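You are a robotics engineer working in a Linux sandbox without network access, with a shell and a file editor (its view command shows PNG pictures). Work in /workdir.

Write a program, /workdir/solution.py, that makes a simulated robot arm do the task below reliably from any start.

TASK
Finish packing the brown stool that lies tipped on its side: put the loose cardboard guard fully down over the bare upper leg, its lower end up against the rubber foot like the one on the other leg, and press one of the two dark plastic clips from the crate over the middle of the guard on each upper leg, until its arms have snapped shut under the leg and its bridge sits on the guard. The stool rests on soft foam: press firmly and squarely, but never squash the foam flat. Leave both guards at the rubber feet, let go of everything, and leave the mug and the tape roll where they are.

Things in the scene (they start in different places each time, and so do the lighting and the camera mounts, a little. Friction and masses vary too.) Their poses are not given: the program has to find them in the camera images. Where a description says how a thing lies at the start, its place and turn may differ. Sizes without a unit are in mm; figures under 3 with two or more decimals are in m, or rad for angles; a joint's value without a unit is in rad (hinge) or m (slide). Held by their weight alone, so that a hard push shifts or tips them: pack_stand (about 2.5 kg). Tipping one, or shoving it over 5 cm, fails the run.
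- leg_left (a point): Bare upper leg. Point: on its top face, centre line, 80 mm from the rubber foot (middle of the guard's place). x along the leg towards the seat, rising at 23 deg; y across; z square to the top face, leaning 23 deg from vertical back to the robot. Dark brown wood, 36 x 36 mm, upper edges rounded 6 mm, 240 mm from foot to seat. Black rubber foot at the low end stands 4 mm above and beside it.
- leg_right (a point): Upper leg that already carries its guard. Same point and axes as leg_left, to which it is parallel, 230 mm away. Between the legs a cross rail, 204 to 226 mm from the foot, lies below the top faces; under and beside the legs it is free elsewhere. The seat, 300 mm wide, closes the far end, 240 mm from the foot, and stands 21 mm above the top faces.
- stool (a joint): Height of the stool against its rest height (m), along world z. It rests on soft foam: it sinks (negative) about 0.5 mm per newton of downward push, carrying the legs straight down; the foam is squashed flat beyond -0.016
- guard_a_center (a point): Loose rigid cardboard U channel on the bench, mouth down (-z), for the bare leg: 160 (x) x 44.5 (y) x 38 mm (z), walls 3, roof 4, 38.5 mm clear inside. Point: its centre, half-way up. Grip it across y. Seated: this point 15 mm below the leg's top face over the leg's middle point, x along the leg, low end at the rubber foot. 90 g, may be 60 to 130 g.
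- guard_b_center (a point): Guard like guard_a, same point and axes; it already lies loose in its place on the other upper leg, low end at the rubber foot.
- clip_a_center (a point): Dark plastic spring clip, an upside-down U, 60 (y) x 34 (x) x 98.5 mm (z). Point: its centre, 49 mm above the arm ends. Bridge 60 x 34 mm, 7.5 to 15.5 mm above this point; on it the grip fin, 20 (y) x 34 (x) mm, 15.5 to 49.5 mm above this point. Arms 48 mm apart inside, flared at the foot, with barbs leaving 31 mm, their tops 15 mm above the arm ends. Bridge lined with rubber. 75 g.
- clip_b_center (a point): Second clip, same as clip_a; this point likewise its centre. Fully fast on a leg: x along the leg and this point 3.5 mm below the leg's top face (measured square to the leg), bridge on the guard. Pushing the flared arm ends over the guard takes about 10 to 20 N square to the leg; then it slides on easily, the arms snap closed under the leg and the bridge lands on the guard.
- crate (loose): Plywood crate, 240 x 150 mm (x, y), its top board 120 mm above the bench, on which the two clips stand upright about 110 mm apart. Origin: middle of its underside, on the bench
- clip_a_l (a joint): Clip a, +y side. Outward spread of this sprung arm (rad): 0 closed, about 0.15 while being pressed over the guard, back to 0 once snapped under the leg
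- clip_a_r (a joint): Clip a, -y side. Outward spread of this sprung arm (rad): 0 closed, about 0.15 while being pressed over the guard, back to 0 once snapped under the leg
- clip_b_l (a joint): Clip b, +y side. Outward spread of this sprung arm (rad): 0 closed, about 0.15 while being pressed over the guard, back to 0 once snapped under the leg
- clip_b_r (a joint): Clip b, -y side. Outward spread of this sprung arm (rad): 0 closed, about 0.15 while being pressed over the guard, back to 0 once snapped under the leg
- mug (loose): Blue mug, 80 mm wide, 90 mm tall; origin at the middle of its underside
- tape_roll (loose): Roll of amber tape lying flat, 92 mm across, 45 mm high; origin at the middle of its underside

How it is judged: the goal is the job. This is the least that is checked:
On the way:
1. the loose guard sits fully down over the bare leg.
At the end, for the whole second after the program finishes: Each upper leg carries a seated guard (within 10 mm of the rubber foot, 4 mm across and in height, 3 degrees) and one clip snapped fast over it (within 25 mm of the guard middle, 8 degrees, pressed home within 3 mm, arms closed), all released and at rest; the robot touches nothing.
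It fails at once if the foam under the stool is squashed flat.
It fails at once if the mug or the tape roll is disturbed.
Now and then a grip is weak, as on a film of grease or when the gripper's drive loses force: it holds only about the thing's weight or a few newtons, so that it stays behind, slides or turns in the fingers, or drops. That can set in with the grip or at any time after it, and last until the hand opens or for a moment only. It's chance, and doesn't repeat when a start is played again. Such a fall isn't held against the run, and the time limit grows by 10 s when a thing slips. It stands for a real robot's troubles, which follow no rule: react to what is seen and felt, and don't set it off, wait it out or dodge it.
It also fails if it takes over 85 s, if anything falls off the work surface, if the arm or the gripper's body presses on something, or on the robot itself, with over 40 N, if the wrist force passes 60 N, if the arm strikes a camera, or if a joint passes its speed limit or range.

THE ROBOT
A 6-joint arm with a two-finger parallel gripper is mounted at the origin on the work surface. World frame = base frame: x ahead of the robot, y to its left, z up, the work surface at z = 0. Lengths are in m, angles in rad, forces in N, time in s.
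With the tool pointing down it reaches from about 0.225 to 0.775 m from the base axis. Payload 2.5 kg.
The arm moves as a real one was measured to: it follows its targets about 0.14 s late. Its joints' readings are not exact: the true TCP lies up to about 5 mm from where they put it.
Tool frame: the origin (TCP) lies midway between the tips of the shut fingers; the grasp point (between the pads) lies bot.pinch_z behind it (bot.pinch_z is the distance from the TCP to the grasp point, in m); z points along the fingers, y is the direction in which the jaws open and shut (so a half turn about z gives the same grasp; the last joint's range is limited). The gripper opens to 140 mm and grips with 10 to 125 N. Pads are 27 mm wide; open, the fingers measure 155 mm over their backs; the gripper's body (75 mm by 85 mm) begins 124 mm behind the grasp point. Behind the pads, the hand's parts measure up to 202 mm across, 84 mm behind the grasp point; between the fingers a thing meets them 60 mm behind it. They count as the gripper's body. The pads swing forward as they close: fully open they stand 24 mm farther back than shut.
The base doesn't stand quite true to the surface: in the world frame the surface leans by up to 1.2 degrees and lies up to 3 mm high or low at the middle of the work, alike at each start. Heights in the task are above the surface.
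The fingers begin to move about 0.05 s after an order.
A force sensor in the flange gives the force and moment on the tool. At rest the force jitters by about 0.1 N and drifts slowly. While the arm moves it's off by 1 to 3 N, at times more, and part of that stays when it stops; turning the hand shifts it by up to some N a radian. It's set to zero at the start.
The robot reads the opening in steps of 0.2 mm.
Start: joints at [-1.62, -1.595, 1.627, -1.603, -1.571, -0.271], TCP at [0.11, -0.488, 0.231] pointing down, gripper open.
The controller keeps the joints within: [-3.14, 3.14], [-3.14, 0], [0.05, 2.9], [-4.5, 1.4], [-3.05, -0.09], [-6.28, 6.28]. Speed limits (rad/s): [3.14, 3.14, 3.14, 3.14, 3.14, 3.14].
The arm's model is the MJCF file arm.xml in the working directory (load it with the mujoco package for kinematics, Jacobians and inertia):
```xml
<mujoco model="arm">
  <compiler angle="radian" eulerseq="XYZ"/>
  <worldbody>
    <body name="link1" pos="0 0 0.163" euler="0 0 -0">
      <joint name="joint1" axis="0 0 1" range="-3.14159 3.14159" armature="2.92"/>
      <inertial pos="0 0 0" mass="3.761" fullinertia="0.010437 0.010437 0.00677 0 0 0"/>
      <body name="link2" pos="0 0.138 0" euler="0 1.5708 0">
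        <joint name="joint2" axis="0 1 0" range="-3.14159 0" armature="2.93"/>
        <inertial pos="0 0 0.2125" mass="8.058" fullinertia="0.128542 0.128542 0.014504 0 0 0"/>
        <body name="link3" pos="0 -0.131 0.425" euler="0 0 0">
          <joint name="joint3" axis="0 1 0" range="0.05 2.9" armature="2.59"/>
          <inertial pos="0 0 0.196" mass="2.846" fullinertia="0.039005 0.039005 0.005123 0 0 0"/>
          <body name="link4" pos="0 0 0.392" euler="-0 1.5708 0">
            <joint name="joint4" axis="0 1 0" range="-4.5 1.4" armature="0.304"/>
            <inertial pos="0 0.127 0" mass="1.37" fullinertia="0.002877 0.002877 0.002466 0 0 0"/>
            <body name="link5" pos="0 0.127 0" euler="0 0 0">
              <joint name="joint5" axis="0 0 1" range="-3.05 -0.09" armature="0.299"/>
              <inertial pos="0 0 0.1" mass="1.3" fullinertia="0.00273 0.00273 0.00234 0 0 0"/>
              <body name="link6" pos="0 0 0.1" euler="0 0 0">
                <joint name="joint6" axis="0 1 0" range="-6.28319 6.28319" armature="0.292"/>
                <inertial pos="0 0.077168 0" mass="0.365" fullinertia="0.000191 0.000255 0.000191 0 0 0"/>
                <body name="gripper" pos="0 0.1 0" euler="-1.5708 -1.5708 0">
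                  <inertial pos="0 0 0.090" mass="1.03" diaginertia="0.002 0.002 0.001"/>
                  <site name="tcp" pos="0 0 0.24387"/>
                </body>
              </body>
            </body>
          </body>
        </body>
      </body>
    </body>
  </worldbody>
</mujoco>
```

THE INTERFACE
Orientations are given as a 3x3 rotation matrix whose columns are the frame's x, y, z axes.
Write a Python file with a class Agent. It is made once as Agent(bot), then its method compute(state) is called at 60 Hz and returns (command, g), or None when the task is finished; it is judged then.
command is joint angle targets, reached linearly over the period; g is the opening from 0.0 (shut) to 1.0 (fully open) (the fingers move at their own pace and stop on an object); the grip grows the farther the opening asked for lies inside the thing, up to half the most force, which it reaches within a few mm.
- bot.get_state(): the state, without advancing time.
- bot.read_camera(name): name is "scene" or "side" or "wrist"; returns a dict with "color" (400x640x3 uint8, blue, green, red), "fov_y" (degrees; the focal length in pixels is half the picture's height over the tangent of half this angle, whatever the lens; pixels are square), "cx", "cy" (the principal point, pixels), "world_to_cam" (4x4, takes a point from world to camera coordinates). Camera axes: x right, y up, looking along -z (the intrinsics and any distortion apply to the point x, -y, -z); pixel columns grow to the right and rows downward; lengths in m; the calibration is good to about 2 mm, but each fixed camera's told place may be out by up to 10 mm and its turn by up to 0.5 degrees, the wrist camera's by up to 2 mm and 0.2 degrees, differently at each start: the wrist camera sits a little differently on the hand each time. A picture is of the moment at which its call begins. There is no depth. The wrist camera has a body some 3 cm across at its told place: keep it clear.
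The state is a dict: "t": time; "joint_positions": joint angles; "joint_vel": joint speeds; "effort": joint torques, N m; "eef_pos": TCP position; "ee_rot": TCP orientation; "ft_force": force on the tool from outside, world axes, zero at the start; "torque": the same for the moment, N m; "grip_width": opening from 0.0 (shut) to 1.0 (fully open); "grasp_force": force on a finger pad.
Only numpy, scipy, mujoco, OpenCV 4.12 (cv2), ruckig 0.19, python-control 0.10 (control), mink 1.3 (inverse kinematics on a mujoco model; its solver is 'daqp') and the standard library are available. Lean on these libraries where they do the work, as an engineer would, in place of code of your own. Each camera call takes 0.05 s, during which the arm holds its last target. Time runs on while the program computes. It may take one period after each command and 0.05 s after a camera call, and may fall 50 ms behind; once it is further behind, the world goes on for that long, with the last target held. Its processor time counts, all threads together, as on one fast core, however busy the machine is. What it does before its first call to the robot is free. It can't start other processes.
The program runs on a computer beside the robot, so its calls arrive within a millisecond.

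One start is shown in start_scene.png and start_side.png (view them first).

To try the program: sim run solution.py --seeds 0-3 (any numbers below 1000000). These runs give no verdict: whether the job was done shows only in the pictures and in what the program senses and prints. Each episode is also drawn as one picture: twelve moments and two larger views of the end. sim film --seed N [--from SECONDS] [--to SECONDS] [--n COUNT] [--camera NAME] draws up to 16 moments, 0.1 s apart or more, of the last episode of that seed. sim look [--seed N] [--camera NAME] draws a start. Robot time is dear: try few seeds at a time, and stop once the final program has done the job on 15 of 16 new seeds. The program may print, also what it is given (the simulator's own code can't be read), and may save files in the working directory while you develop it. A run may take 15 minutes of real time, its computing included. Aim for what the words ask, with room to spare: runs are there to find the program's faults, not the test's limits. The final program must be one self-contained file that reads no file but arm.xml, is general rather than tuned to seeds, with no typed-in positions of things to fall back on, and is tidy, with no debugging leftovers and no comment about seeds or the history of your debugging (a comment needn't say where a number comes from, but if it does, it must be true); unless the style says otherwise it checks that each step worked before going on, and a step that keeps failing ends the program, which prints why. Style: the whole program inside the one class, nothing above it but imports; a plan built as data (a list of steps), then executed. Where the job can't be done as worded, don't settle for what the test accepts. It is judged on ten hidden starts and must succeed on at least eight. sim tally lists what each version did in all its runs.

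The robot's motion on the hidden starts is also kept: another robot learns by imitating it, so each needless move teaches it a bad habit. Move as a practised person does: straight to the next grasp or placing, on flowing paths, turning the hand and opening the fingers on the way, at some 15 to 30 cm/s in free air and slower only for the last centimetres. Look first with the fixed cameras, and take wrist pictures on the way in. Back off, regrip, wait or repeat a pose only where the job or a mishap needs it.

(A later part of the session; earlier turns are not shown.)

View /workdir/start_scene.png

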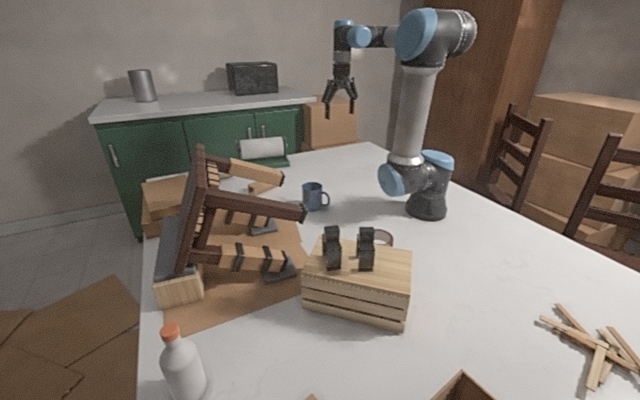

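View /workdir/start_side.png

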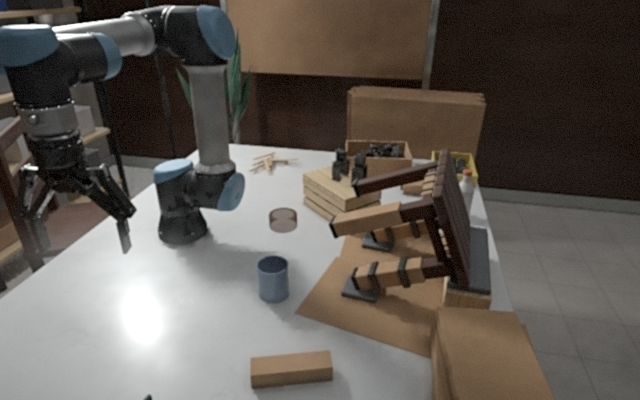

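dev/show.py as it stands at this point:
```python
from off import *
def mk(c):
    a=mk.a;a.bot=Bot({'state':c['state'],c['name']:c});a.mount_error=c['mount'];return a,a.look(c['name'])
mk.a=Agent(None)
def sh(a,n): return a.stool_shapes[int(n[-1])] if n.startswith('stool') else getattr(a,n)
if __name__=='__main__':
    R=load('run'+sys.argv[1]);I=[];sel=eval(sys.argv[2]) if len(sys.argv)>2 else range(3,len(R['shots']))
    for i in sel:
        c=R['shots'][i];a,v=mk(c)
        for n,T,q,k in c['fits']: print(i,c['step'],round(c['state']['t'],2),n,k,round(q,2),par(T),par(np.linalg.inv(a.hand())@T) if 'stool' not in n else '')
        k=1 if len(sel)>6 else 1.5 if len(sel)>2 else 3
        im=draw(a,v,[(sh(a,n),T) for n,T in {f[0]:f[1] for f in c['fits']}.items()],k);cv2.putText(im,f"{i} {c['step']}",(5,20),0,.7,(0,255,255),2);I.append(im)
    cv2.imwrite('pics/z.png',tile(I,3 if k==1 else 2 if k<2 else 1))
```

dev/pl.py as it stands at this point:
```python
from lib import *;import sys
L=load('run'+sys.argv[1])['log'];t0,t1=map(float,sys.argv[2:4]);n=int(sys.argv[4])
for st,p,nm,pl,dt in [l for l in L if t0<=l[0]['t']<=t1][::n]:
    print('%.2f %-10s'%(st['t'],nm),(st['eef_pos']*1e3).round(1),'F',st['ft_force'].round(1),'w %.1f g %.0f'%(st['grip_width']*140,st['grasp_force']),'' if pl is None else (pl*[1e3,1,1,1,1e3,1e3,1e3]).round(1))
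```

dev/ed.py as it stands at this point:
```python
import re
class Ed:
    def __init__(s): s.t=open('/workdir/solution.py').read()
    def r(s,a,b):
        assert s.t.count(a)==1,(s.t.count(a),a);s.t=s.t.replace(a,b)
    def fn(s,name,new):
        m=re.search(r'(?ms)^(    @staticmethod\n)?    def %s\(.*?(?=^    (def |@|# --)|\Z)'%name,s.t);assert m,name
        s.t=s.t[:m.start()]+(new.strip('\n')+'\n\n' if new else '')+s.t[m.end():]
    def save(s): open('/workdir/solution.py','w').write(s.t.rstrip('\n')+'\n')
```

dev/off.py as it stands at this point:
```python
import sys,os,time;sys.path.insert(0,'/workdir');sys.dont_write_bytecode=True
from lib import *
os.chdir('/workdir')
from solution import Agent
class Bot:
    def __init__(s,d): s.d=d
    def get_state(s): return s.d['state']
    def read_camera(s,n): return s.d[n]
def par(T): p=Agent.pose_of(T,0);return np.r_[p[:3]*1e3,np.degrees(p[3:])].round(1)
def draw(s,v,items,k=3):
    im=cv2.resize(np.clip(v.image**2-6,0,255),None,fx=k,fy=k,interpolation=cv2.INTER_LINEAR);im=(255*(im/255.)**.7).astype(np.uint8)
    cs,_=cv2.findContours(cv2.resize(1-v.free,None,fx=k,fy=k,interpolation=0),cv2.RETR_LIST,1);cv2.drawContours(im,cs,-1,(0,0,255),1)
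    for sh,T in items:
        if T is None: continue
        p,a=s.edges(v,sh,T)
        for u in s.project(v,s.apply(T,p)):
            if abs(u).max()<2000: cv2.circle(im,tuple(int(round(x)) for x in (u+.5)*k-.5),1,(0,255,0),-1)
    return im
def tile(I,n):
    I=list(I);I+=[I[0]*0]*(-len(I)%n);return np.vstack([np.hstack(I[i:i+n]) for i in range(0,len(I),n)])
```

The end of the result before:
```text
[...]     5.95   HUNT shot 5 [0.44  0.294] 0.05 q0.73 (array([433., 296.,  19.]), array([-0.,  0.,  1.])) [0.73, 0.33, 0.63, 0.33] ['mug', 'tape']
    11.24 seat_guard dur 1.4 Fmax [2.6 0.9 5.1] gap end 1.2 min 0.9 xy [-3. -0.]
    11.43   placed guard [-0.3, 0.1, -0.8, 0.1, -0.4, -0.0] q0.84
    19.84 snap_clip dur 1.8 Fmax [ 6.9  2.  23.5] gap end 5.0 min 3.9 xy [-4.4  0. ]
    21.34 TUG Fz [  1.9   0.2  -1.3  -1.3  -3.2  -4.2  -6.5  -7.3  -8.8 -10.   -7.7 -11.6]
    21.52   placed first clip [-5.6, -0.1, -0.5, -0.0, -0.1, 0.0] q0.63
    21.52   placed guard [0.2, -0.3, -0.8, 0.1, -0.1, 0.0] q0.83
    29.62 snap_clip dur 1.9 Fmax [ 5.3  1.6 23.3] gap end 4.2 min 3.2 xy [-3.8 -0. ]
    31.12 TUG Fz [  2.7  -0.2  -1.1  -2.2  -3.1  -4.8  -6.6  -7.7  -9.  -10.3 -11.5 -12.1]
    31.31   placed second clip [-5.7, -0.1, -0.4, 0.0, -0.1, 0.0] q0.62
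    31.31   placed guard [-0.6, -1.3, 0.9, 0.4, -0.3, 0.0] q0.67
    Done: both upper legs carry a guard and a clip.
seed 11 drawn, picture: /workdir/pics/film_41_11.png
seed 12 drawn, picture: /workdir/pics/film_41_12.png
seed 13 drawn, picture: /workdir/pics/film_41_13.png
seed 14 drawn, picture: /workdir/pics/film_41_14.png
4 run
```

```bash
cd /workdir/dev; python show.py 13 "[10,11,12,13]"; python pl.py 13 17.5 18.1 2
```

View /workdir/pics/z.png

View /workdir/pics/film_41_13.png

```text
10 relocate 14.41 clip_shape find 0.26 [607.8 -97.1  46.7  62.4   0.    0. ] [ -65.8    0.2 -289.2   66.7  -10.4   19.5]
10 relocate 14.41 clip_shape find 0.18 [602.2 -90.7  15.1 -72.4  90.   68.1] [ -83.1    5.7 -316.5    3.6   68.    -5.4]
10 relocate 14.41 clip_shape find 0.22 [600.2 -98.   29.6  52.1  -0.   90. ] [ -79.2   -1.4 -302.2   56.7  -13.7  107.4]
11 relocate 15.67 clip_shape find 0.33 [598.1 -62.2  46.7  83.8   0.   -0. ] [ 104.6   59.9 -334.9   95.5    0.    -0. ]
11 relocate 15.67 clip_shape find 0.69 [ 509.7 -197.5   15.    85.1   90.  -137.8] [  45.4  -90.5 -366.6   98.5   90.  -139.5]
11 relocate 15.67 clip_shape find 0.34 [ 684.6 -177.9   29.5 -101.6    0.    90. ] [ 212.8  -36.  -352.1  -90.     0.    90. ]
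12 turn_upright 17.23 clip_shape find 0.65 [ 511.5 -196.4    9.7 -172.    90.   117.9] [   1.6  -48.4 -230.2   -1.1   67.4  -20.7]
17.50 turn_upright [ 458.6 -110.9  158.7] F [-2.7  0.1 -1.9] w 50.0 g 0 
17.53 turn_upright [ 458.8 -111.9  149.1] F [-3.2 -0.4 -1.3] w 50.0 g 0 
17.57 turn_upright [ 459.2 -113.   139.4] F [-1.1  1.7 -1.1] w 50.0 g 0 
17.60 turn_upright [ 459.6 -114.4  129.5] F [-1.4  2.2 -2.8] w 50.0 g 0 
17.63 turn_upright [ 460.1 -115.9  119.6] F [-1.7  1.3 -1.7] w 50.0 g 0 
17.67 turn_upright [ 460.6 -117.7  110. ] F [-2.5  4.1 -2.6] w 50.0 g 0 
17.70 turn_upright [ 461.1 -119.7  100.8] F [-0.9  2.8 -4. ] w 50.0 g 0 
17.73 turn_upright [ 461.7 -121.8   92.2] F [-0.9  2.4 -3.4] w 50.0 g 0 
17.77 turn_upright [ 462.5 -124.3   84.3] F [-2.   1.   2.8] w 50.0 g 3 
17.80 turn_upright [ 463.8 -127.3   77.8] F [-2.6 -0.4  6.1] w 50.0 g 3 
17.83 turn_upright [ 465.1 -130.1   71.3] F [-4.7  1.3  3.8] w 50.0 g 3 
17.87 turn_upright [ 466.5 -132.8   64.9] F [-3.3  1.3  3.1] w 50.0 g 2 
17.90 turn_upright [ 468.  -135.6   59.2] F [-3.3  1.5  1.9] w 50.0 g 2 
17.93 turn_upright [ 469.7 -138.6   54.1] F [-3.9  1.4  2.9] w 50.0 g 2 
17.97 turn_upright [ 471.5 -141.5   49.6] F [-3.3  2.2  2.7] w 50.0 g 2 
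18.00 turn_upright [ 473.4 -144.3   45.4] F [-7.7  8.9 16. ] w 50.0 g 7 
Traceback (most recent call last):
  File "/workdir/dev/show.py", line 9, in <module>
    c=R['shots'][i];a,v=mk(c)
      ~~~~~~~~~~^^^
IndexError: list index out of range
```

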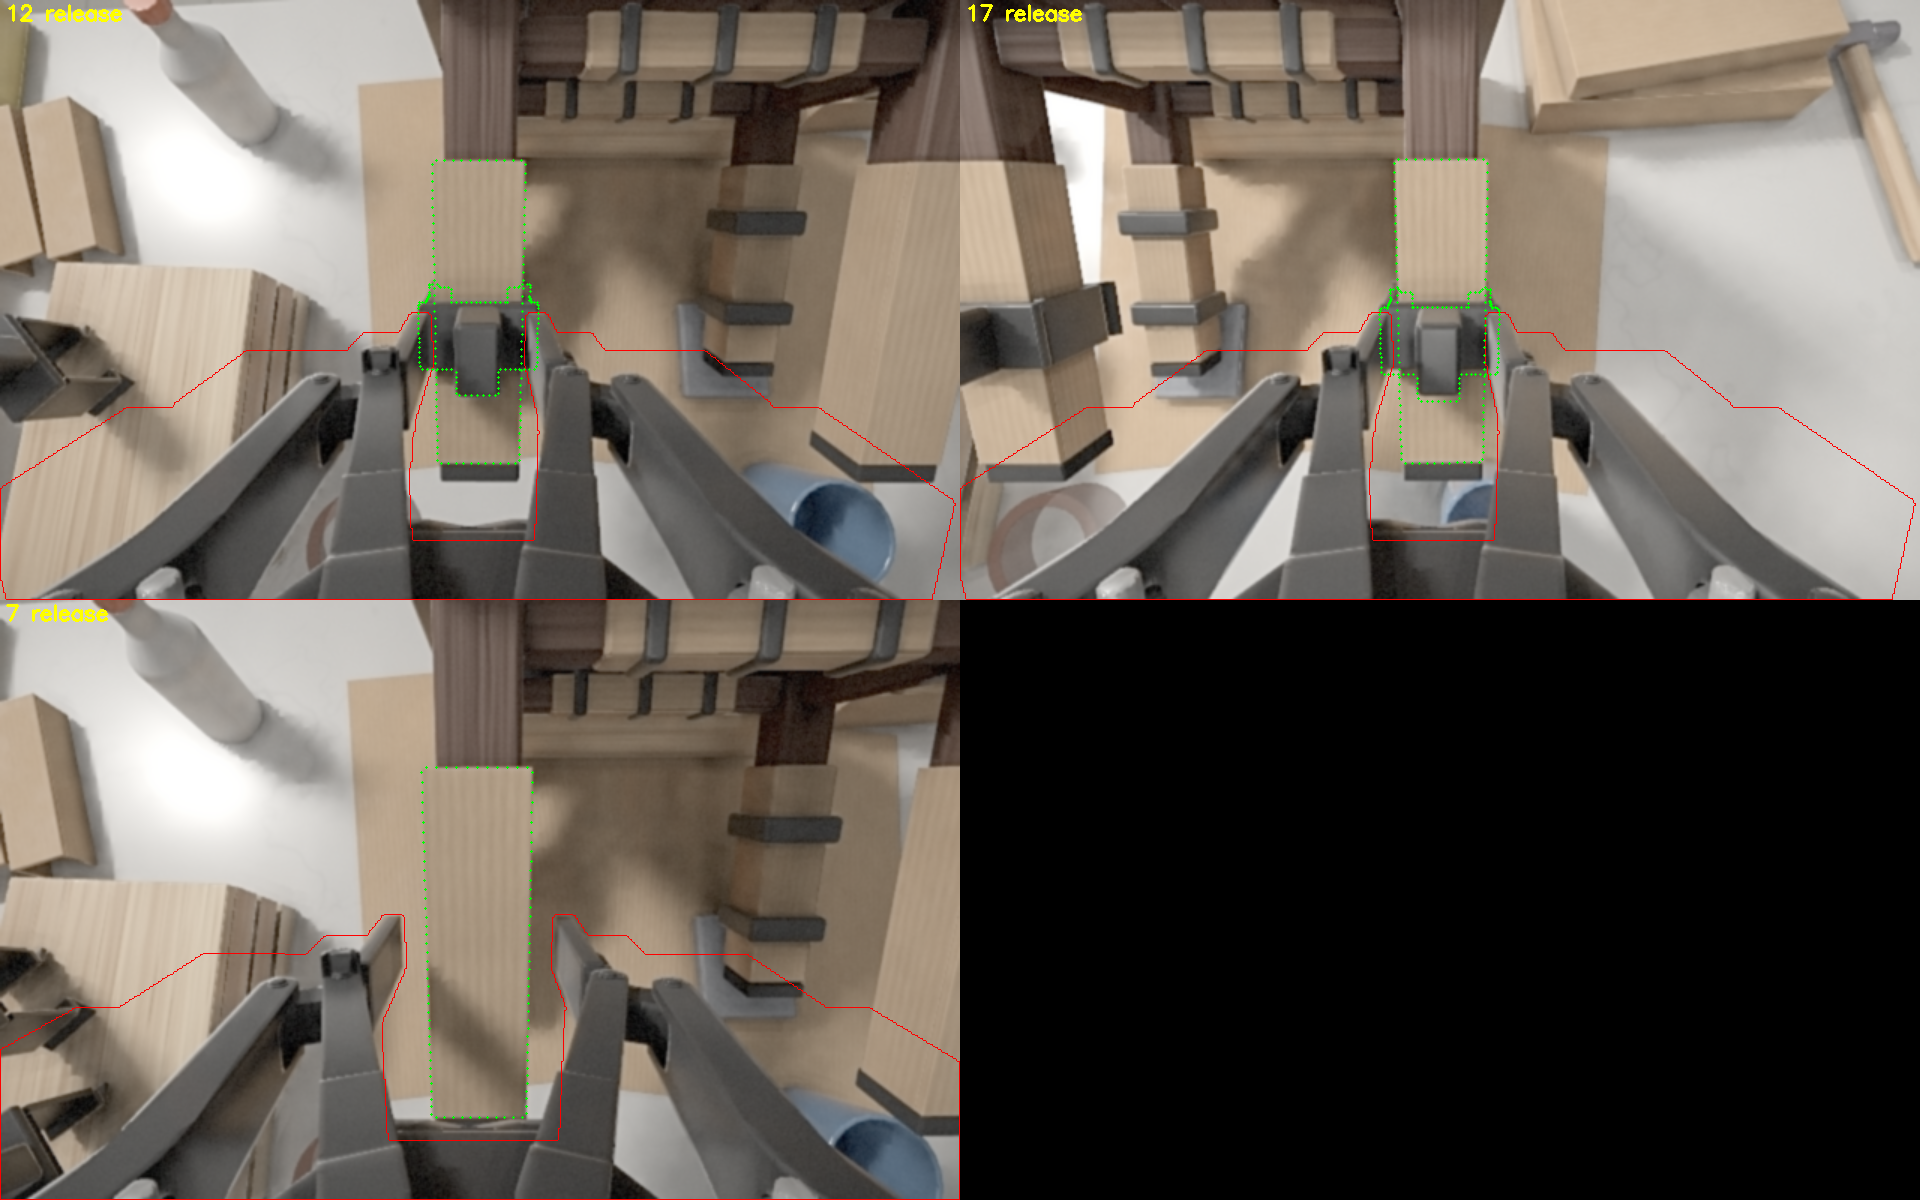

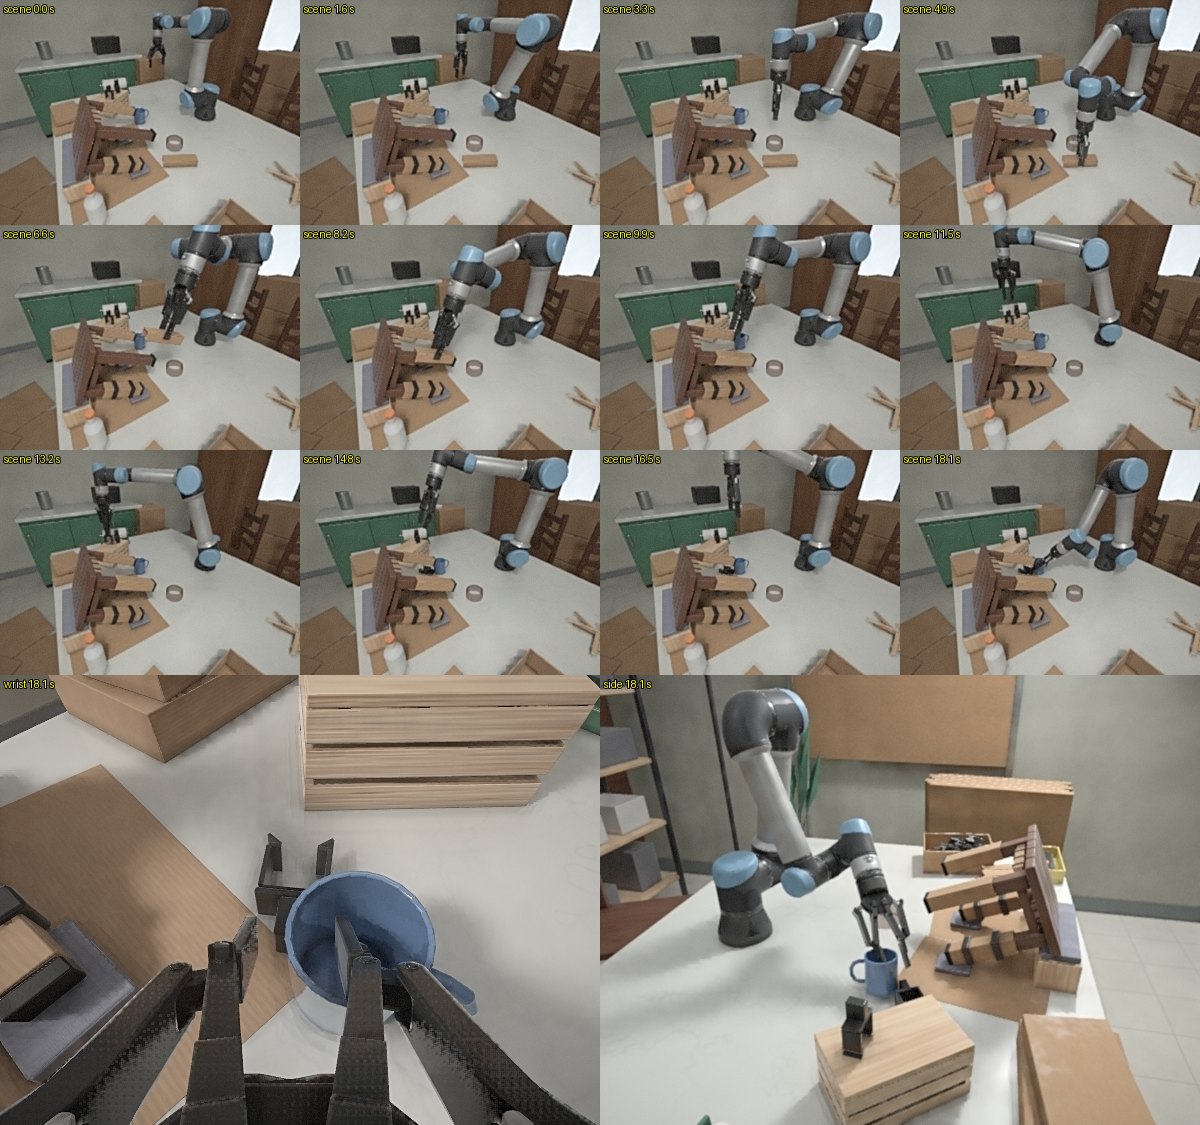

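```bash
cd /workdir/dev; cat > t12.py <<'E'
from show import *
def setup(sd,i,k):
    R=load(f'run{sd}');c=R['shots'][i];a,v=mk(c);a.stool=c['stool'];a.held=None;a.bystanders={}
    cr=[f for f in R['shots'][2]['fits'] if f[0]=='crate_shape'];a.crate=max(cr,key=lambda f:f[2])[1]
    for t,f,f0 in zip(a.things,c['frames'],R['shots'][3]['frames']): t.frame=f;t.origin=f0[:3,3]-[0,0,t.half];t.leg=.115
    a.pose=a.pose_of(a.hand(),0);return a,v,a.things[k]
if __name__=='__main__':
    I=[]
    for sd,i,k,c,r in((13,11,1,(.562,-.116),.18),(11,5,0,(.367,.279),.05),(12,5,0,(.4,.379),.05),(14,5,0,(.44,.294),.05)):
        a,v,t=setup(sd,i,k);t0=time.time();f=a.hunt(t,np.array(c),r);print(sd,time.time()-t0,{n:(par(b[0])[:3],round(a.fit([v],a.rims[n][0],b[0],[1e-4]*6,(2,)).quality,2)) for n,b in a.bystanders.items()})
        I.append(draw(a,v,[(t.any_side,f.frame)]+[(a.rims[n][0],b[0]) for n,b in a.bystanders.items()],1.5))
    cv2.imwrite('pics/z.png',tile(I,2))
E
python t12.py
```

View /workdir/pics/z.png

```text
13 0.9291632175445557 {'mug': (array([407.2, 117.3,  -1.4]), np.float64(0.6)), 'tape': (array([393.5, 140.1,  -1.2]), np.float64(0.55))}
11 0.21401619911193848 {'mug': (array([411.5, 161.8,  -1.4]), np.float64(0.89)), 'tape': (array([412. , 150.6,  -0.6]), np.float64(0.73))}
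12 0.2067272663116455 {'mug': (array([366.4, 216.6,  -5. ]), np.float64(0.75)), 'tape': (array([351.4, 195.7,  -3.1]), np.float64(0.79))}
14 0.1901388168334961 {'mug': (array([381.6, 161.8,  -1.4]), np.float64(0.52)), 'tape': (array([365.4, 147.9,  -2.8]), np.float64(0.76))}
```

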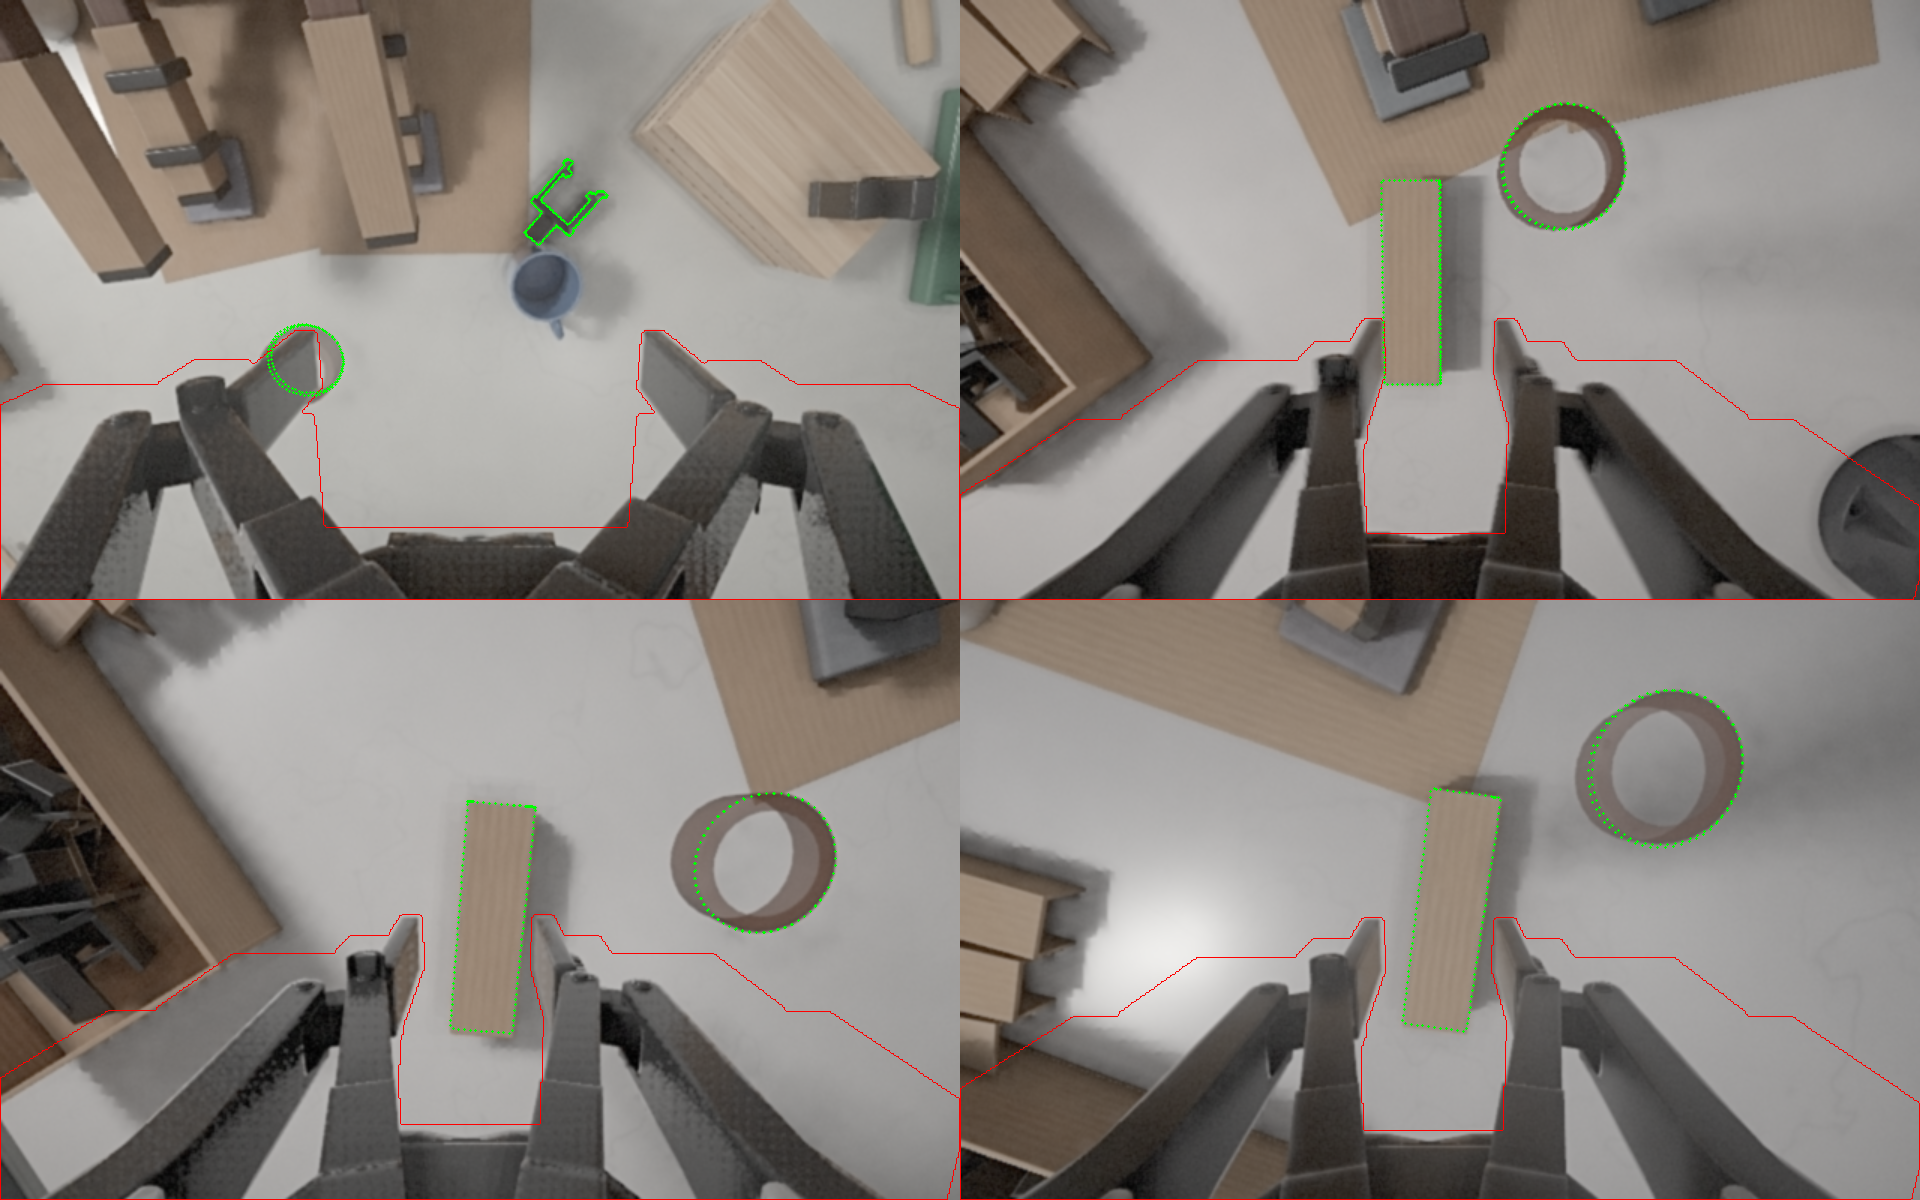

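```bash
cd /workdir/dev; python - <<'E'
from ed import Ed
e=Ed()
e.r('''        self.guard = self.thing("guard"'''+e.t.split('''        self.guard = self.thing("guard"''')[1].split("        self.things =")[0],'''        self.guard = self.thing(
            "guard", shape=self.guard_shape, any_side=self.channel_shape, worn=self.guard_shape, rests="+z -z +y +x",
            holds=[(0.0, (0.160, 0.0445, 0.038))], grip_z=-0.006, half=0.019, home=-0.015, overrun=0.006,
            course=self.GUARD_COURSE, tolerance=(0.005, 0.004, 0.006, 0.06))
        self.clips = [self.thing(
            name, shape=self.clip_shape, any_side=self.clip_shape, worn=self.clip_top_shape, rests="+z +x +y",
            holds=[(0.031, (0.034, 0.020, 0.034)), (0.012, (0.034, 0.060, 0.008))], grip_z=0.019, half=0.049,
            home=-0.0035, overrun=0.012, course=self.CLIP_COURSE, tolerance=(0.02, 0.005, 0.008, 0.13))
            for name in ("first clip", "second clip")]
''')
e.fn('thing','''
    @staticmethod
    def thing(name, holds, **traits):
        """A part to be fitted.

        shape, any_side, worn: its models when upright, fallen and on a leg; rests: its axes that can point up when
        it lies still; holds: blocks to grip it by (height over its centre, size), the usual one first; grip_z: TCP
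        over its centre; half: centre over its underside; home: centre over the leg when fitted; overrun: how far
        past home a push may go; tolerance: along, across, in height and in angle when fitted.
        """
        return SimpleNamespace(name=name, holds=holds, width=holds[0][1][1], frame=None, origin=None, grip=None,
                               leg=None, fitted=False, failures=0, **traits)
''')
e.r("self.forces, self.bystanders = [], {}","self.forces, self.start_views, self.bystanders = [], [], {}")
e.r('views = [self.look("scene"), self.look("side")]','views = self.start_views = [self.look("scene"), self.look("side")]')
e.r("self.pick(thing, self.frame(z=thing.grip_z))","self.pick(thing, self.frame(z=thing.grip_z), thing.holds[0][1][1])")
e.r("def pick(self, thing, grip):","def pick(self, thing, grip, width):")
e.r("grip, np.abs(grip[:3, 1]) @ thing.size","grip, width")
e.r("thing.size[1] + 0.04","thing.width + 0.03")
e.fn('turn_upright','''
    def turn_upright(self, thing):
        """Rights a fallen thing by quarter turns: gripped with the hand leaning one way, set down leaning the other."""
        for _ in range(4):
            if thing.frame[2, 2] > 0.8:
                return
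            grip, width, target = self.next_turn(thing)
            yield from self.pick(thing, grip, width)
            yield from self.set_down(thing, target)
            yield from self.relocate(thing)
        raise self.Mishap(f"the {thing.name} will not stand")
''')
e.fn('quarter_turn','''
    def next_turn(self, thing):
        """The grip and new resting frame that leave the hand most room for the least moving.

        Where there is no room to lean, the thing is only moved to a place that has it.
        """
        axes, up = np.eye(3), np.round(thing.frame[2, :3])
        goals = (axes[0], -axes[0]) if thing is self.guard and not up[0] else (axes[2],)
        spots = [thing.frame[:3, 3] - (0, 0, self.rest_height(thing, up)), self.guard.origin]
        spots += [] if thing is self.guard else [thing.origin]
        options = []
        for (height, size), goal, lean, flip in itertools.product(thing.holds, goals, (45, 30, 0), (1, -1)):
            grip, leaning = (self.leaning_grip(height, up, goal, np.radians(a), flip) for a in (lean, 45))
            thing.width = np.abs(grip[:3, 1]) @ size
            way_in = np.array([self.pose_of(thing.frame @ grip @ self.frame(z=z), 0.0) for z in (0.0, 0.04, 0.08)])
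            room_in = self.clearance(way_in, thing).min()
            if room_in < 0.005:
                continue
            tipped = thing.frame.copy()
            if lean:
                tipped[:3, :3] = tipped[:3, :3] @ Rotation.from_rotvec(np.cross(goal, up) * np.pi / 2).as_matrix()
            for spot, turn in itertools.product(spots, self.turns(45, 180)):
                target = self.moved_to(turn @ tipped, spot + (0, 0, self.rest_height(thing, goal if lean else up)))
                down = self.pose_of(target @ grip, 0.0)
                afterwards = np.r_[down[:4], 0.0, 0.0] if lean else self.pose_of(target @ leaning, 0.0)
                room = self.clearance(np.array([down, down + (0, 0, 0.06, 0, 0, 0), afterwards]), thing).min()
                turning = np.abs(np.diff([self.pose[3], way_in[0, 3], down[3], 0.0])).sum()
                effort = np.linalg.norm(spot - spots[0]) + 0.1 * turning + {45: 0.0, 30: 0.1, 0: 0.9}[lean]
                if room > 0.015:
                    options.append((effort - 20 * (min(room_in, 0.03) + min(room, 0.05)), grip, thing.width, target))
        if not options:
            raise self.Mishap(f"the {thing.name} lies where the hand cannot get at it")
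        options.sort(key=lambda option: option[0])
        return options[min(3 * max(thing.failures - 1, 0), len(options) - 1)][1:]

    def leaning_grip(self, height, up, goal, lean, flip):
        """The hand in a thing's frame, leaning from its axis up towards its axis goal."""
        jaw, back = flip * np.cross(up, goal), np.cos(lean) * up + np.sin(lean) * goal
        grip = self.frame(*(0, 0, height) - 0.003 * (up + goal))
        grip[:3, :3] = np.c_[np.cross(jaw, back), jaw, back]
        return grip
''')
e.fn('body','''
    def body(self, poses, width):
        """Points of the hand, opened for a thing of this width, and of its load at each pose; the hand's z axes."""
        points = self.hand_points + np.outer(self.hand_spread, (0, width / 2, 0))
        if self.held:
            points = np.vstack([points, self.apply(np.linalg.inv(self.held.grip), self.held.shape.sparse)])
        turns = Rotation.from_euler("ZYX", poses[:, 3:] * (1, -1, 1)).as_matrix()
        return points @ turns.transpose(0, 2, 1) + poses[:, None, :3], turns[:, :, 2]
''')
e.r("self.body(path)[0]","self.body(path, 0.0)[0]")
e.r("points, ups = self.body(poses)","points, ups = self.body(poses, (self.held or ignore or self.guard).width)")
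e.r(", *self.bystanders.values()]","]")
e.r("        room = [reach]\n","""        room = [reach]
        for name, found in self.bystanders.items():
            rim, local = self.rims[name], points - found.frame[:3, 3]
            beyond = np.maximum(np.hypot(local[..., 0], local[..., 1]) - rim.keep_off, local[..., 2] - rim.height)
            room.append((beyond - radii).min(axis=1))
""")
e.r("""        levels = ((14, 40, 0)"""+e.t.split("        levels = ((14, 40, 0)")[1].split("\n\n")[0],"""        levels = ((14, 23, 0, 1), (14, 24, 30, 1), (20, 35, 60, 1), (20, 55, 90, 1), (20, 60, 120, 0.6),
                  (40, 55, 150, 0), (40, 40, 200, 0), (40, 40, 250, 0))     # half sizes, height, share of the opening
        hand = [(x * i, y * j, z, share * j) for x, y, z, share in levels for i in (-1, 1) for j in (-1, 0, 1)]
        hand = np.array(hand + [(92, -4, 208, 0), (92, -4, 240, 0)])         # with the wrist camera
        self.hand_points, self.hand_spread = hand[:, :3] / 1000, hand[:, 3]""")
e.r("""        self.rims = {"""+e.t.split("        self.rims = {")[1].split("        levels")[0],"""        self.rims = {"mug": self.rim(0.04, 0.09, 0.058, "blue"), "tape": self.rim(0.046, 0.045, 0.05, "warm")}\n""")
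e.fn('rim','''
    @staticmethod
    def rim(radius, height, keep_off, tone):
        """The top edge of a round thing on the bench."""
        angles = np.linspace(0, 2 * np.pi, 60, endpoint=False)
        cos, sin, one = np.cos(angles), np.sin(angles), np.ones(60)
        points = np.c_[radius * cos, radius * sin, height * one]
        return SimpleNamespace(boxes=np.zeros((0, 3, 2)), points=points, along=np.c_[-sin, cos, 0 * one],
                               sides=np.outer(one, (0, 0, 1)), sharp=True, outline=False, tone=tone,
                               body=points[::6] * (0.88, 0.88, 1), height=height, keep_off=keep_off)
''')
e.r("""        for name, (rim, hull) in self.rims.items():"""+e.t.split("        for name, (rim, hull) in self.rims.items():")[1].split("\n\n")[0],'''        self.find_bystanders([view] + self.start_views)
        self.start_views = []
        return max(finds, key=lambda f: f.quality)

    def find_bystanders(self, views):
        """Keeps the best sighting of the mug and of the tape roll, for moves close to the bench."""
        spots = self.grid((0.2, 0.7), (-0.45, 0.45), self.crate[2, 3], 0.006)
        for view, (name, rim) in itertools.product(views, self.rims.items()):
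            found = self.find(view, rim, spots, [np.eye(4)], 2.0)
            if found.quality > (self.bystanders[name].quality if name in self.bystanders else 0.45):
                self.bystanders[name] = found''')
e.r("                result = warmth > 0.07\n","                result = warmth < -0.15 if name == \"blue\" else warmth > 0.07\n")
e.r("wood or cardboard (warm), black (dark).","and the tones warm, blue and dark.")
e.r("            for _ in range(2):\n                spot","            for _ in range(max(2, keep // len(turns))):\n                spot")
e.r("""            room = np.minimum(self.clearance(poses[::3], ignore), self.headroom(poses[::3]))
            shortfall = np.max((np.minimum(self.MARGIN, 0.35 * inside) - room) * (inside > 0))
            cost = total + 12 * shortfall
            if best is None or cost < best[0]:
                best = cost, shortfall, along, poses
        if best[1] > 0.8 * self.MARGIN:
            raise self.Mishap("there is no clear way for the hand")
        return best[2:]""","""            room = np.where(inside > 0, np.minimum(self.clearance(poses[::3], ignore), self.headroom(poses[::3])), 1.0)
            wanted = np.minimum(self.MARGIN, 0.35 * inside)
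            cost = total + 12 * max(0.0, np.max(wanted - room))
            if np.all(room > 0.4 * wanted - 0.003) and (best is None or cost < best[0]):
                best = cost, along, poses
        if best is None:
            raise self.Mishap("there is no clear way for the hand")
        return best[1:]""")
e.save()
E
export OMP_NUM_THREADS=1; python t5.py | tail -22 | cut -c1-160; cat > t13.py <<'E'
from off import *
S=load('layouts');I=[]
for sd in range(16):
    d=load(f'start{sd}');a=Agent(Bot(d));a.crate=S[sd][1];vs=[a.look('scene'),a.look('side')];t=time.time();a.find_bystanders(vs)
    print(sd,round(time.time()-t,2),{n:(par(b.frame)[:2],round(b.quality,2)) for n,b in a.bystanders.items()})
    I.append(draw(a,vs[1],[(a.rims[n],b.frame) for n,b in a.bystanders.items()],2)[340:640,420:760])
cv2.imwrite('pics/z.png',tile(I,4))
E
python t13.py
```

View /workdir/pics/z.png

```text
0 0.64/1.1 z0.23 c46  19ms | 0.74/1.6 z0.34 c23 125ms | 0.37/1.4 z0.27 c34  16ms | 0.42/1.5 z0.34 c29  31ms | 0.29/1.7 z0.30 c29  18ms | 0.55/1.4 z0.34 c32  32m
1 0.95/1.1 z0.23 c23  19ms | 0.39/1.4 z0.28 c27  23ms | 0.69/1.2 z0.30 c54  14ms | 0.49/1.4 z0.35 c28  29ms | 0.33/1.4 z0.28 c29  14ms | 0.57/1.2 z0.34 c47  17m
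2 0.58/1.1 z0.23 c157  19ms | 0.69/1.3 z0.30 c31  32ms | 0.29/1.4 z0.26 c36  14ms | 0.30/1.4 z0.33 c34  19ms | 0.24/1.7 z0.29 c29  14ms | 0.49/1.4 z0.36 c29  29
3 0.58/1.1 z0.23 c95  18ms | 0.66/1.4 z0.31 c28  45ms | 0.34/1.4 z0.26 c34  13ms | 0.45/1.7 z0.36 c21  55ms | 0.29/1.5 z0.28 c26  16ms | 0.57/1.4 z0.37 c32  24m
4 1.09/1.2 z0.31 c27  62ms | 0.46/1.6 z0.32 c50  44ms | 0.56/1.3 z0.29 c29  14ms | 0.37/1.4 z0.33 c33  18ms | 0.45/1.4 z0.31 c30  15ms | 0.69/1.3 z0.39 c33  22m
5 0.43/1.1 z0.23 c184  21ms | 0.72/1.3 z0.32 c31  35ms | 0.35/1.4 z0.27 c41  17ms | 0.34/1.2 z0.33 c38  15ms | 0.40/1.4 z0.30 c29  16ms | 0.66/1.3 z0.38 c32  23
6 0.63/1.1 z0.23 c42  17ms | 0.72/1.6 z0.33 c29 106ms | 0.37/1.4 z0.27 c32  17ms | 0.40/1.3 z0.34 c35  19ms | 0.31/1.8 z0.31 c30  22ms | 0.59/1.5 z0.40 c34  42m
7 0.94/1.1 z0.23 c33  14ms | 0.49/1.7 z0.30 c22 106ms | 0.62/1.2 z0.30 c45  18ms | 0.37/1.3 z0.33 c31  18ms | 0.48/1.3 z0.30 c28  18ms | 0.74/1.2 z0.38 c33  21m
8 0.57/1.1 z0.23 c51  20ms | 0.64/1.4 z0.30 c30  64ms | 0.47/1.3 z0.28 c52  15ms | 0.47/1.3 z0.35 c29  21ms | 0.35/1.3 z0.28 c33  14ms | 0.59/1.2 z0.35 c48  19m
9 0.39/1.1 z0.23 c263  25ms | 0.84/1.2 z0.32 c86  37ms | 0.27/1.4 z0.26 c38  14ms | 0.26/1.3 z0.33 c31  16ms | 0.35/1.3 z0.29 c34  15ms | 0.55/1.2 z0.35 c29  16
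10 0.96/1.1 z0.23 c47  19ms | 0.48/1.6 z0.32 c35  66ms | 0.66/1.2 z0.31 c49  15ms | 0.40/1.2 z0.34 c47  14ms | 0.51/1.3 z0.30 c34  15ms | 0.75/1.2 z0.38 c34  18
11 0.91/1.1 z0.23 c37  16ms | 0.50/1.7 z0.29 c27 111ms | 0.64/1.2 z0.30 c47  15ms | 0.47/1.5 z0.36 c34  39ms | 0.33/1.7 z0.32 c28  18ms | 0.60/1.4 z0.35 c30  27
12 1.01/1.1 z0.23 c35  15ms | 0.53/1.3 z0.29 c50  25ms | 0.59/1.3 z0.29 c27  13ms | 0.50/1.7 z0.38 c22  74ms | 0.33/1.6 z0.30 c29  15ms | 0.62/1.4 z0.39 c30  38
13 0.91/1.1 z0.23 c59  15ms | 0.47/1.6 z0.30 c25  71ms | 0.72/1.2 z0.31 c49  14ms | 0.46/1.2 z0.34 c48  16ms | 0.57/1.2 z0.31 c41  16ms | 0.80/1.2 z0.37 c42  17
14 0.95/1.1 z0.23 c39  15ms | 0.46/1.5 z0.29 c44  41ms | 0.77/1.2 z0.31 c54  16ms | 0.52/1.2 z0.34 c29  18ms | 0.39/1.3 z0.28 c32  14ms | 0.64/1.2 z0.35 c31  18
15 0.93/1.1 z0.24 c56  16ms | 0.44/1.4 z0.29 c50  33ms | 0.59/1.3 z0.29 c44  13ms | 0.36/1.3 z0.33 c33  15ms | 0.37/1.4 z0.29 c32  14ms | 0.60/1.2 z0.35 c37  18
[ 0.2282  1.0777  0.2312 10.271  11.0559  0.5511  0.      0.7835  0.2552]
[  1.0861   1.9641   0.4033 265.306  140.3742   2.4079   0.       1.8294   0.6117]
0 0.13 {'mug': (array([ 374.4, -136.5]), np.float64(0.48)), 'tape': (array([403.9, 356.4]), np.float64(0.56))}
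1 0.11 {'mug': (array([ 427.1, -178.1]), np.float64(0.65)), 'tape': (array([389.3, 136.4]), np.float64(0.62))}
2 0.1 {'mug': (array([ 384., -139.]), np.float64(0.61)), 'tape': (array([618.6, 455.6]), np.float64(0.67))}
3 0.12 {'mug': (array([ 381.1, -196.9]), np.float64(0.59)), 'tape': (array([306.8, 300.5]), np.float64(0.65))}
4 0.11 {'tape': (array([342. , 190.7]), np.float64(0.65))}
5 0.12 {'mug': (array([ 399.5, -179.9]), np.float64(0.54)), 'tape': (array([384.3, 183.4]), np.float64(0.63))}
6 0.12 {'mug': (array([ 414.5, -205. ]), np.float64(0.53)), 'tape': (array([ 605.1, -161.7]), np.float64(0.63))}
7 0.1 {'tape': (array([396.7, 186.9]), np.float64(0.59)), 'mug': (array([ 371.9, -228.8]), np.float64(0.5))}
8 0.12 {'tape': (array([413.2, 141.4]), np.float64(0.66))}
9 0.11 {'mug': (array([ 411.3, -169.8]), np.float64(0.52)), 'tape': (array([398.2, 292.6]), np.float64(0.61))}
10 0.1 {'mug': (array([ 379.8, -141.5]), np.float64(0.46)), 'tape': (array([419.1, 183.6]), np.float64(0.62))}
11 0.1 {'tape': (array([647.8, 147.1]), np.float64(0.58)), 'mug': (array([ 360. , -222.7]), np.float64(0.46))}
12 0.1 {'tape': (array([340.4, 201. ]), np.float64(0.67)), 'mug': (array([ 350.1, -231.3]), np.float64(0.59))}
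13 0.11 {'mug': (array([ 432.1, -171.2]), np.float64(0.61)), 'tape': (array([376., 152.]), np.float64(0.62))}
14 0.1 {'mug': (array([ 436.2, -131.8]), np.float64(0.56)), 'tape': (array([367.8, 123.3]), np.float64(0.64))}
15 0.11 {'mug': (array([ 382.1, -168.2]), np.float64(0.59)), 'tape': (array([ 462.3, -255.5]), np.float64(0.65))}
```

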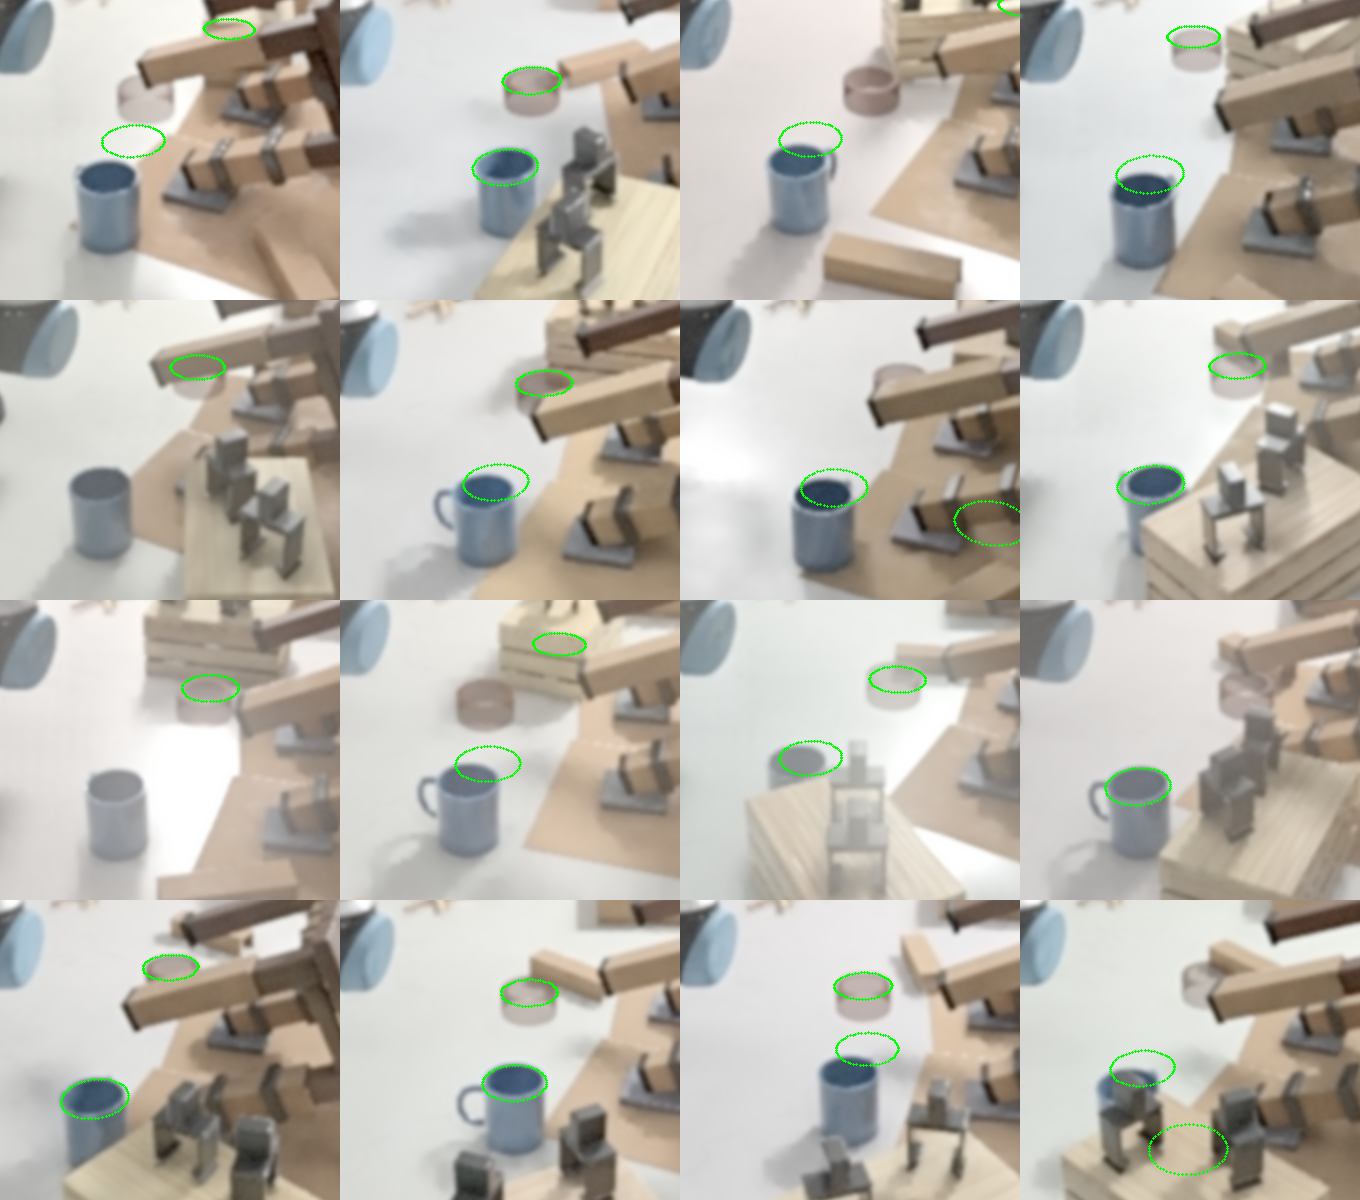

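```bash
cd /workdir/dev; cat > t13.py <<'E'
from t12 import *
for sd in (0,1,3,4,5,6,8,9,10,11,13,14):
    R=load(f'run{sd}');o={}
    for i in range(3,13):
        a,v,t=setup(sd,i,0);a.cover(v,a.stool,a.stool_shapes[1].boxes);a.cover(v,a.crate,a.crate_shape.boxes)
        sp=a.grid((0.2, 0.7), (-0.45, 0.45), a.crate[2, 3], 0.006)
        for n,rim in(('m40',a.rim(.04,.09,0,'blue')),('m37',a.rim(.037,.09,0,'blue')),('tape',a.rims['tape'])):
            f=a.find(v,rim,sp,[np.eye(4)],2.)
            if f.quality>.4: o.setdefault(n,[]).append('%d:%.0f,%.0f q%.2f'%(i,*par(f.frame)[:2],f.quality))
    for n in sorted(o): print(sd,n,'  '.join(o[n]))
E
OMP_NUM_THREADS=1 python t13.py
```

```text
0 m37 5:366,-206 q0.52  6:368,-203 q0.58  10:365,-202 q0.61  11:367,-203 q0.66
0 m40 5:363,-204 q0.40  6:367,-199 q0.51  10:366,-198 q0.47  11:366,-199 q0.52
0 tape 8:334,109 q0.44
1 m37 8:422,-151 q0.71  9:422,-151 q0.68
1 tape 10:383,158 q0.83
3 m37 10:367,-209 q0.91
3 m40 10:368,-205 q0.54
3 tape 9:300,306 q0.60  10:313,303 q0.51
4 m37 5:336,-217 q0.46  6:334,-219 q0.69
4 m40 6:332,-221 q0.41
4 tape 3:357,207 q0.53  8:369,167 q0.42  10:352,204 q0.53
5 m37 10:388,-181 q0.73
5 tape 8:389,180 q0.75  9:388,181 q0.72
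6 m37 3:403,-220 q0.62  10:398,-211 q0.73  11:398,-212 q0.56
6 m40 3:403,-224 q0.50  10:401,-210 q0.47  11:399,-209 q0.52
6 tape 5:397,211 q0.71  10:397,207 q0.49
8 m37 3:374,-197 q0.57  10:368,-190 q0.66
8 m40 3:371,-197 q0.46  10:368,-186 q0.42
8 tape 5:407,148 q0.44  8:399,144 q0.77  9:400,143 q0.75  11:409,145 q0.48
9 m37 10:401,-193 q0.50  11:398,-191 q0.56
9 m40 11:395,-188 q0.44
9 tape 8:331,91 q0.70  9:332,90 q0.64
10 m37 3:369,-156 q0.60  5:369,-154 q0.40  8:372,-161 q0.57
10 m40 3:369,-159 q0.45  5:368,-157 q0.41  8:371,-156 q0.48
10 tape 3:416,177 q0.83  8:428,154 q0.42
11 m37 8:356,-202 q0.44  11:361,-212 q0.67  12:361,-210 q0.73
11 tape 3:416,155 q0.48  4:414,154 q0.46  5:412,150 q0.76  6:412,151 q0.72  7:414,153 q0.45
13 m37 5:431,-157 q0.60  8:438,-162 q0.76  9:439,-163 q0.75  11:433,-161 q0.67  12:433,-161 q0.56
13 m40 5:427,-157 q0.47  8:439,-163 q0.62  9:439,-163 q0.70  12:434,-160 q0.46
13 tape 3:378,152 q0.73  4:378,152 q0.62  11:383,155 q0.46
14 m37 8:421,-156 q0.53  11:427,-163 q0.86
14 tape 3:366,148 q0.85  4:365,147 q0.65  5:365,148 q0.76  6:366,148 q0.76  7:365,147 q0.70
```

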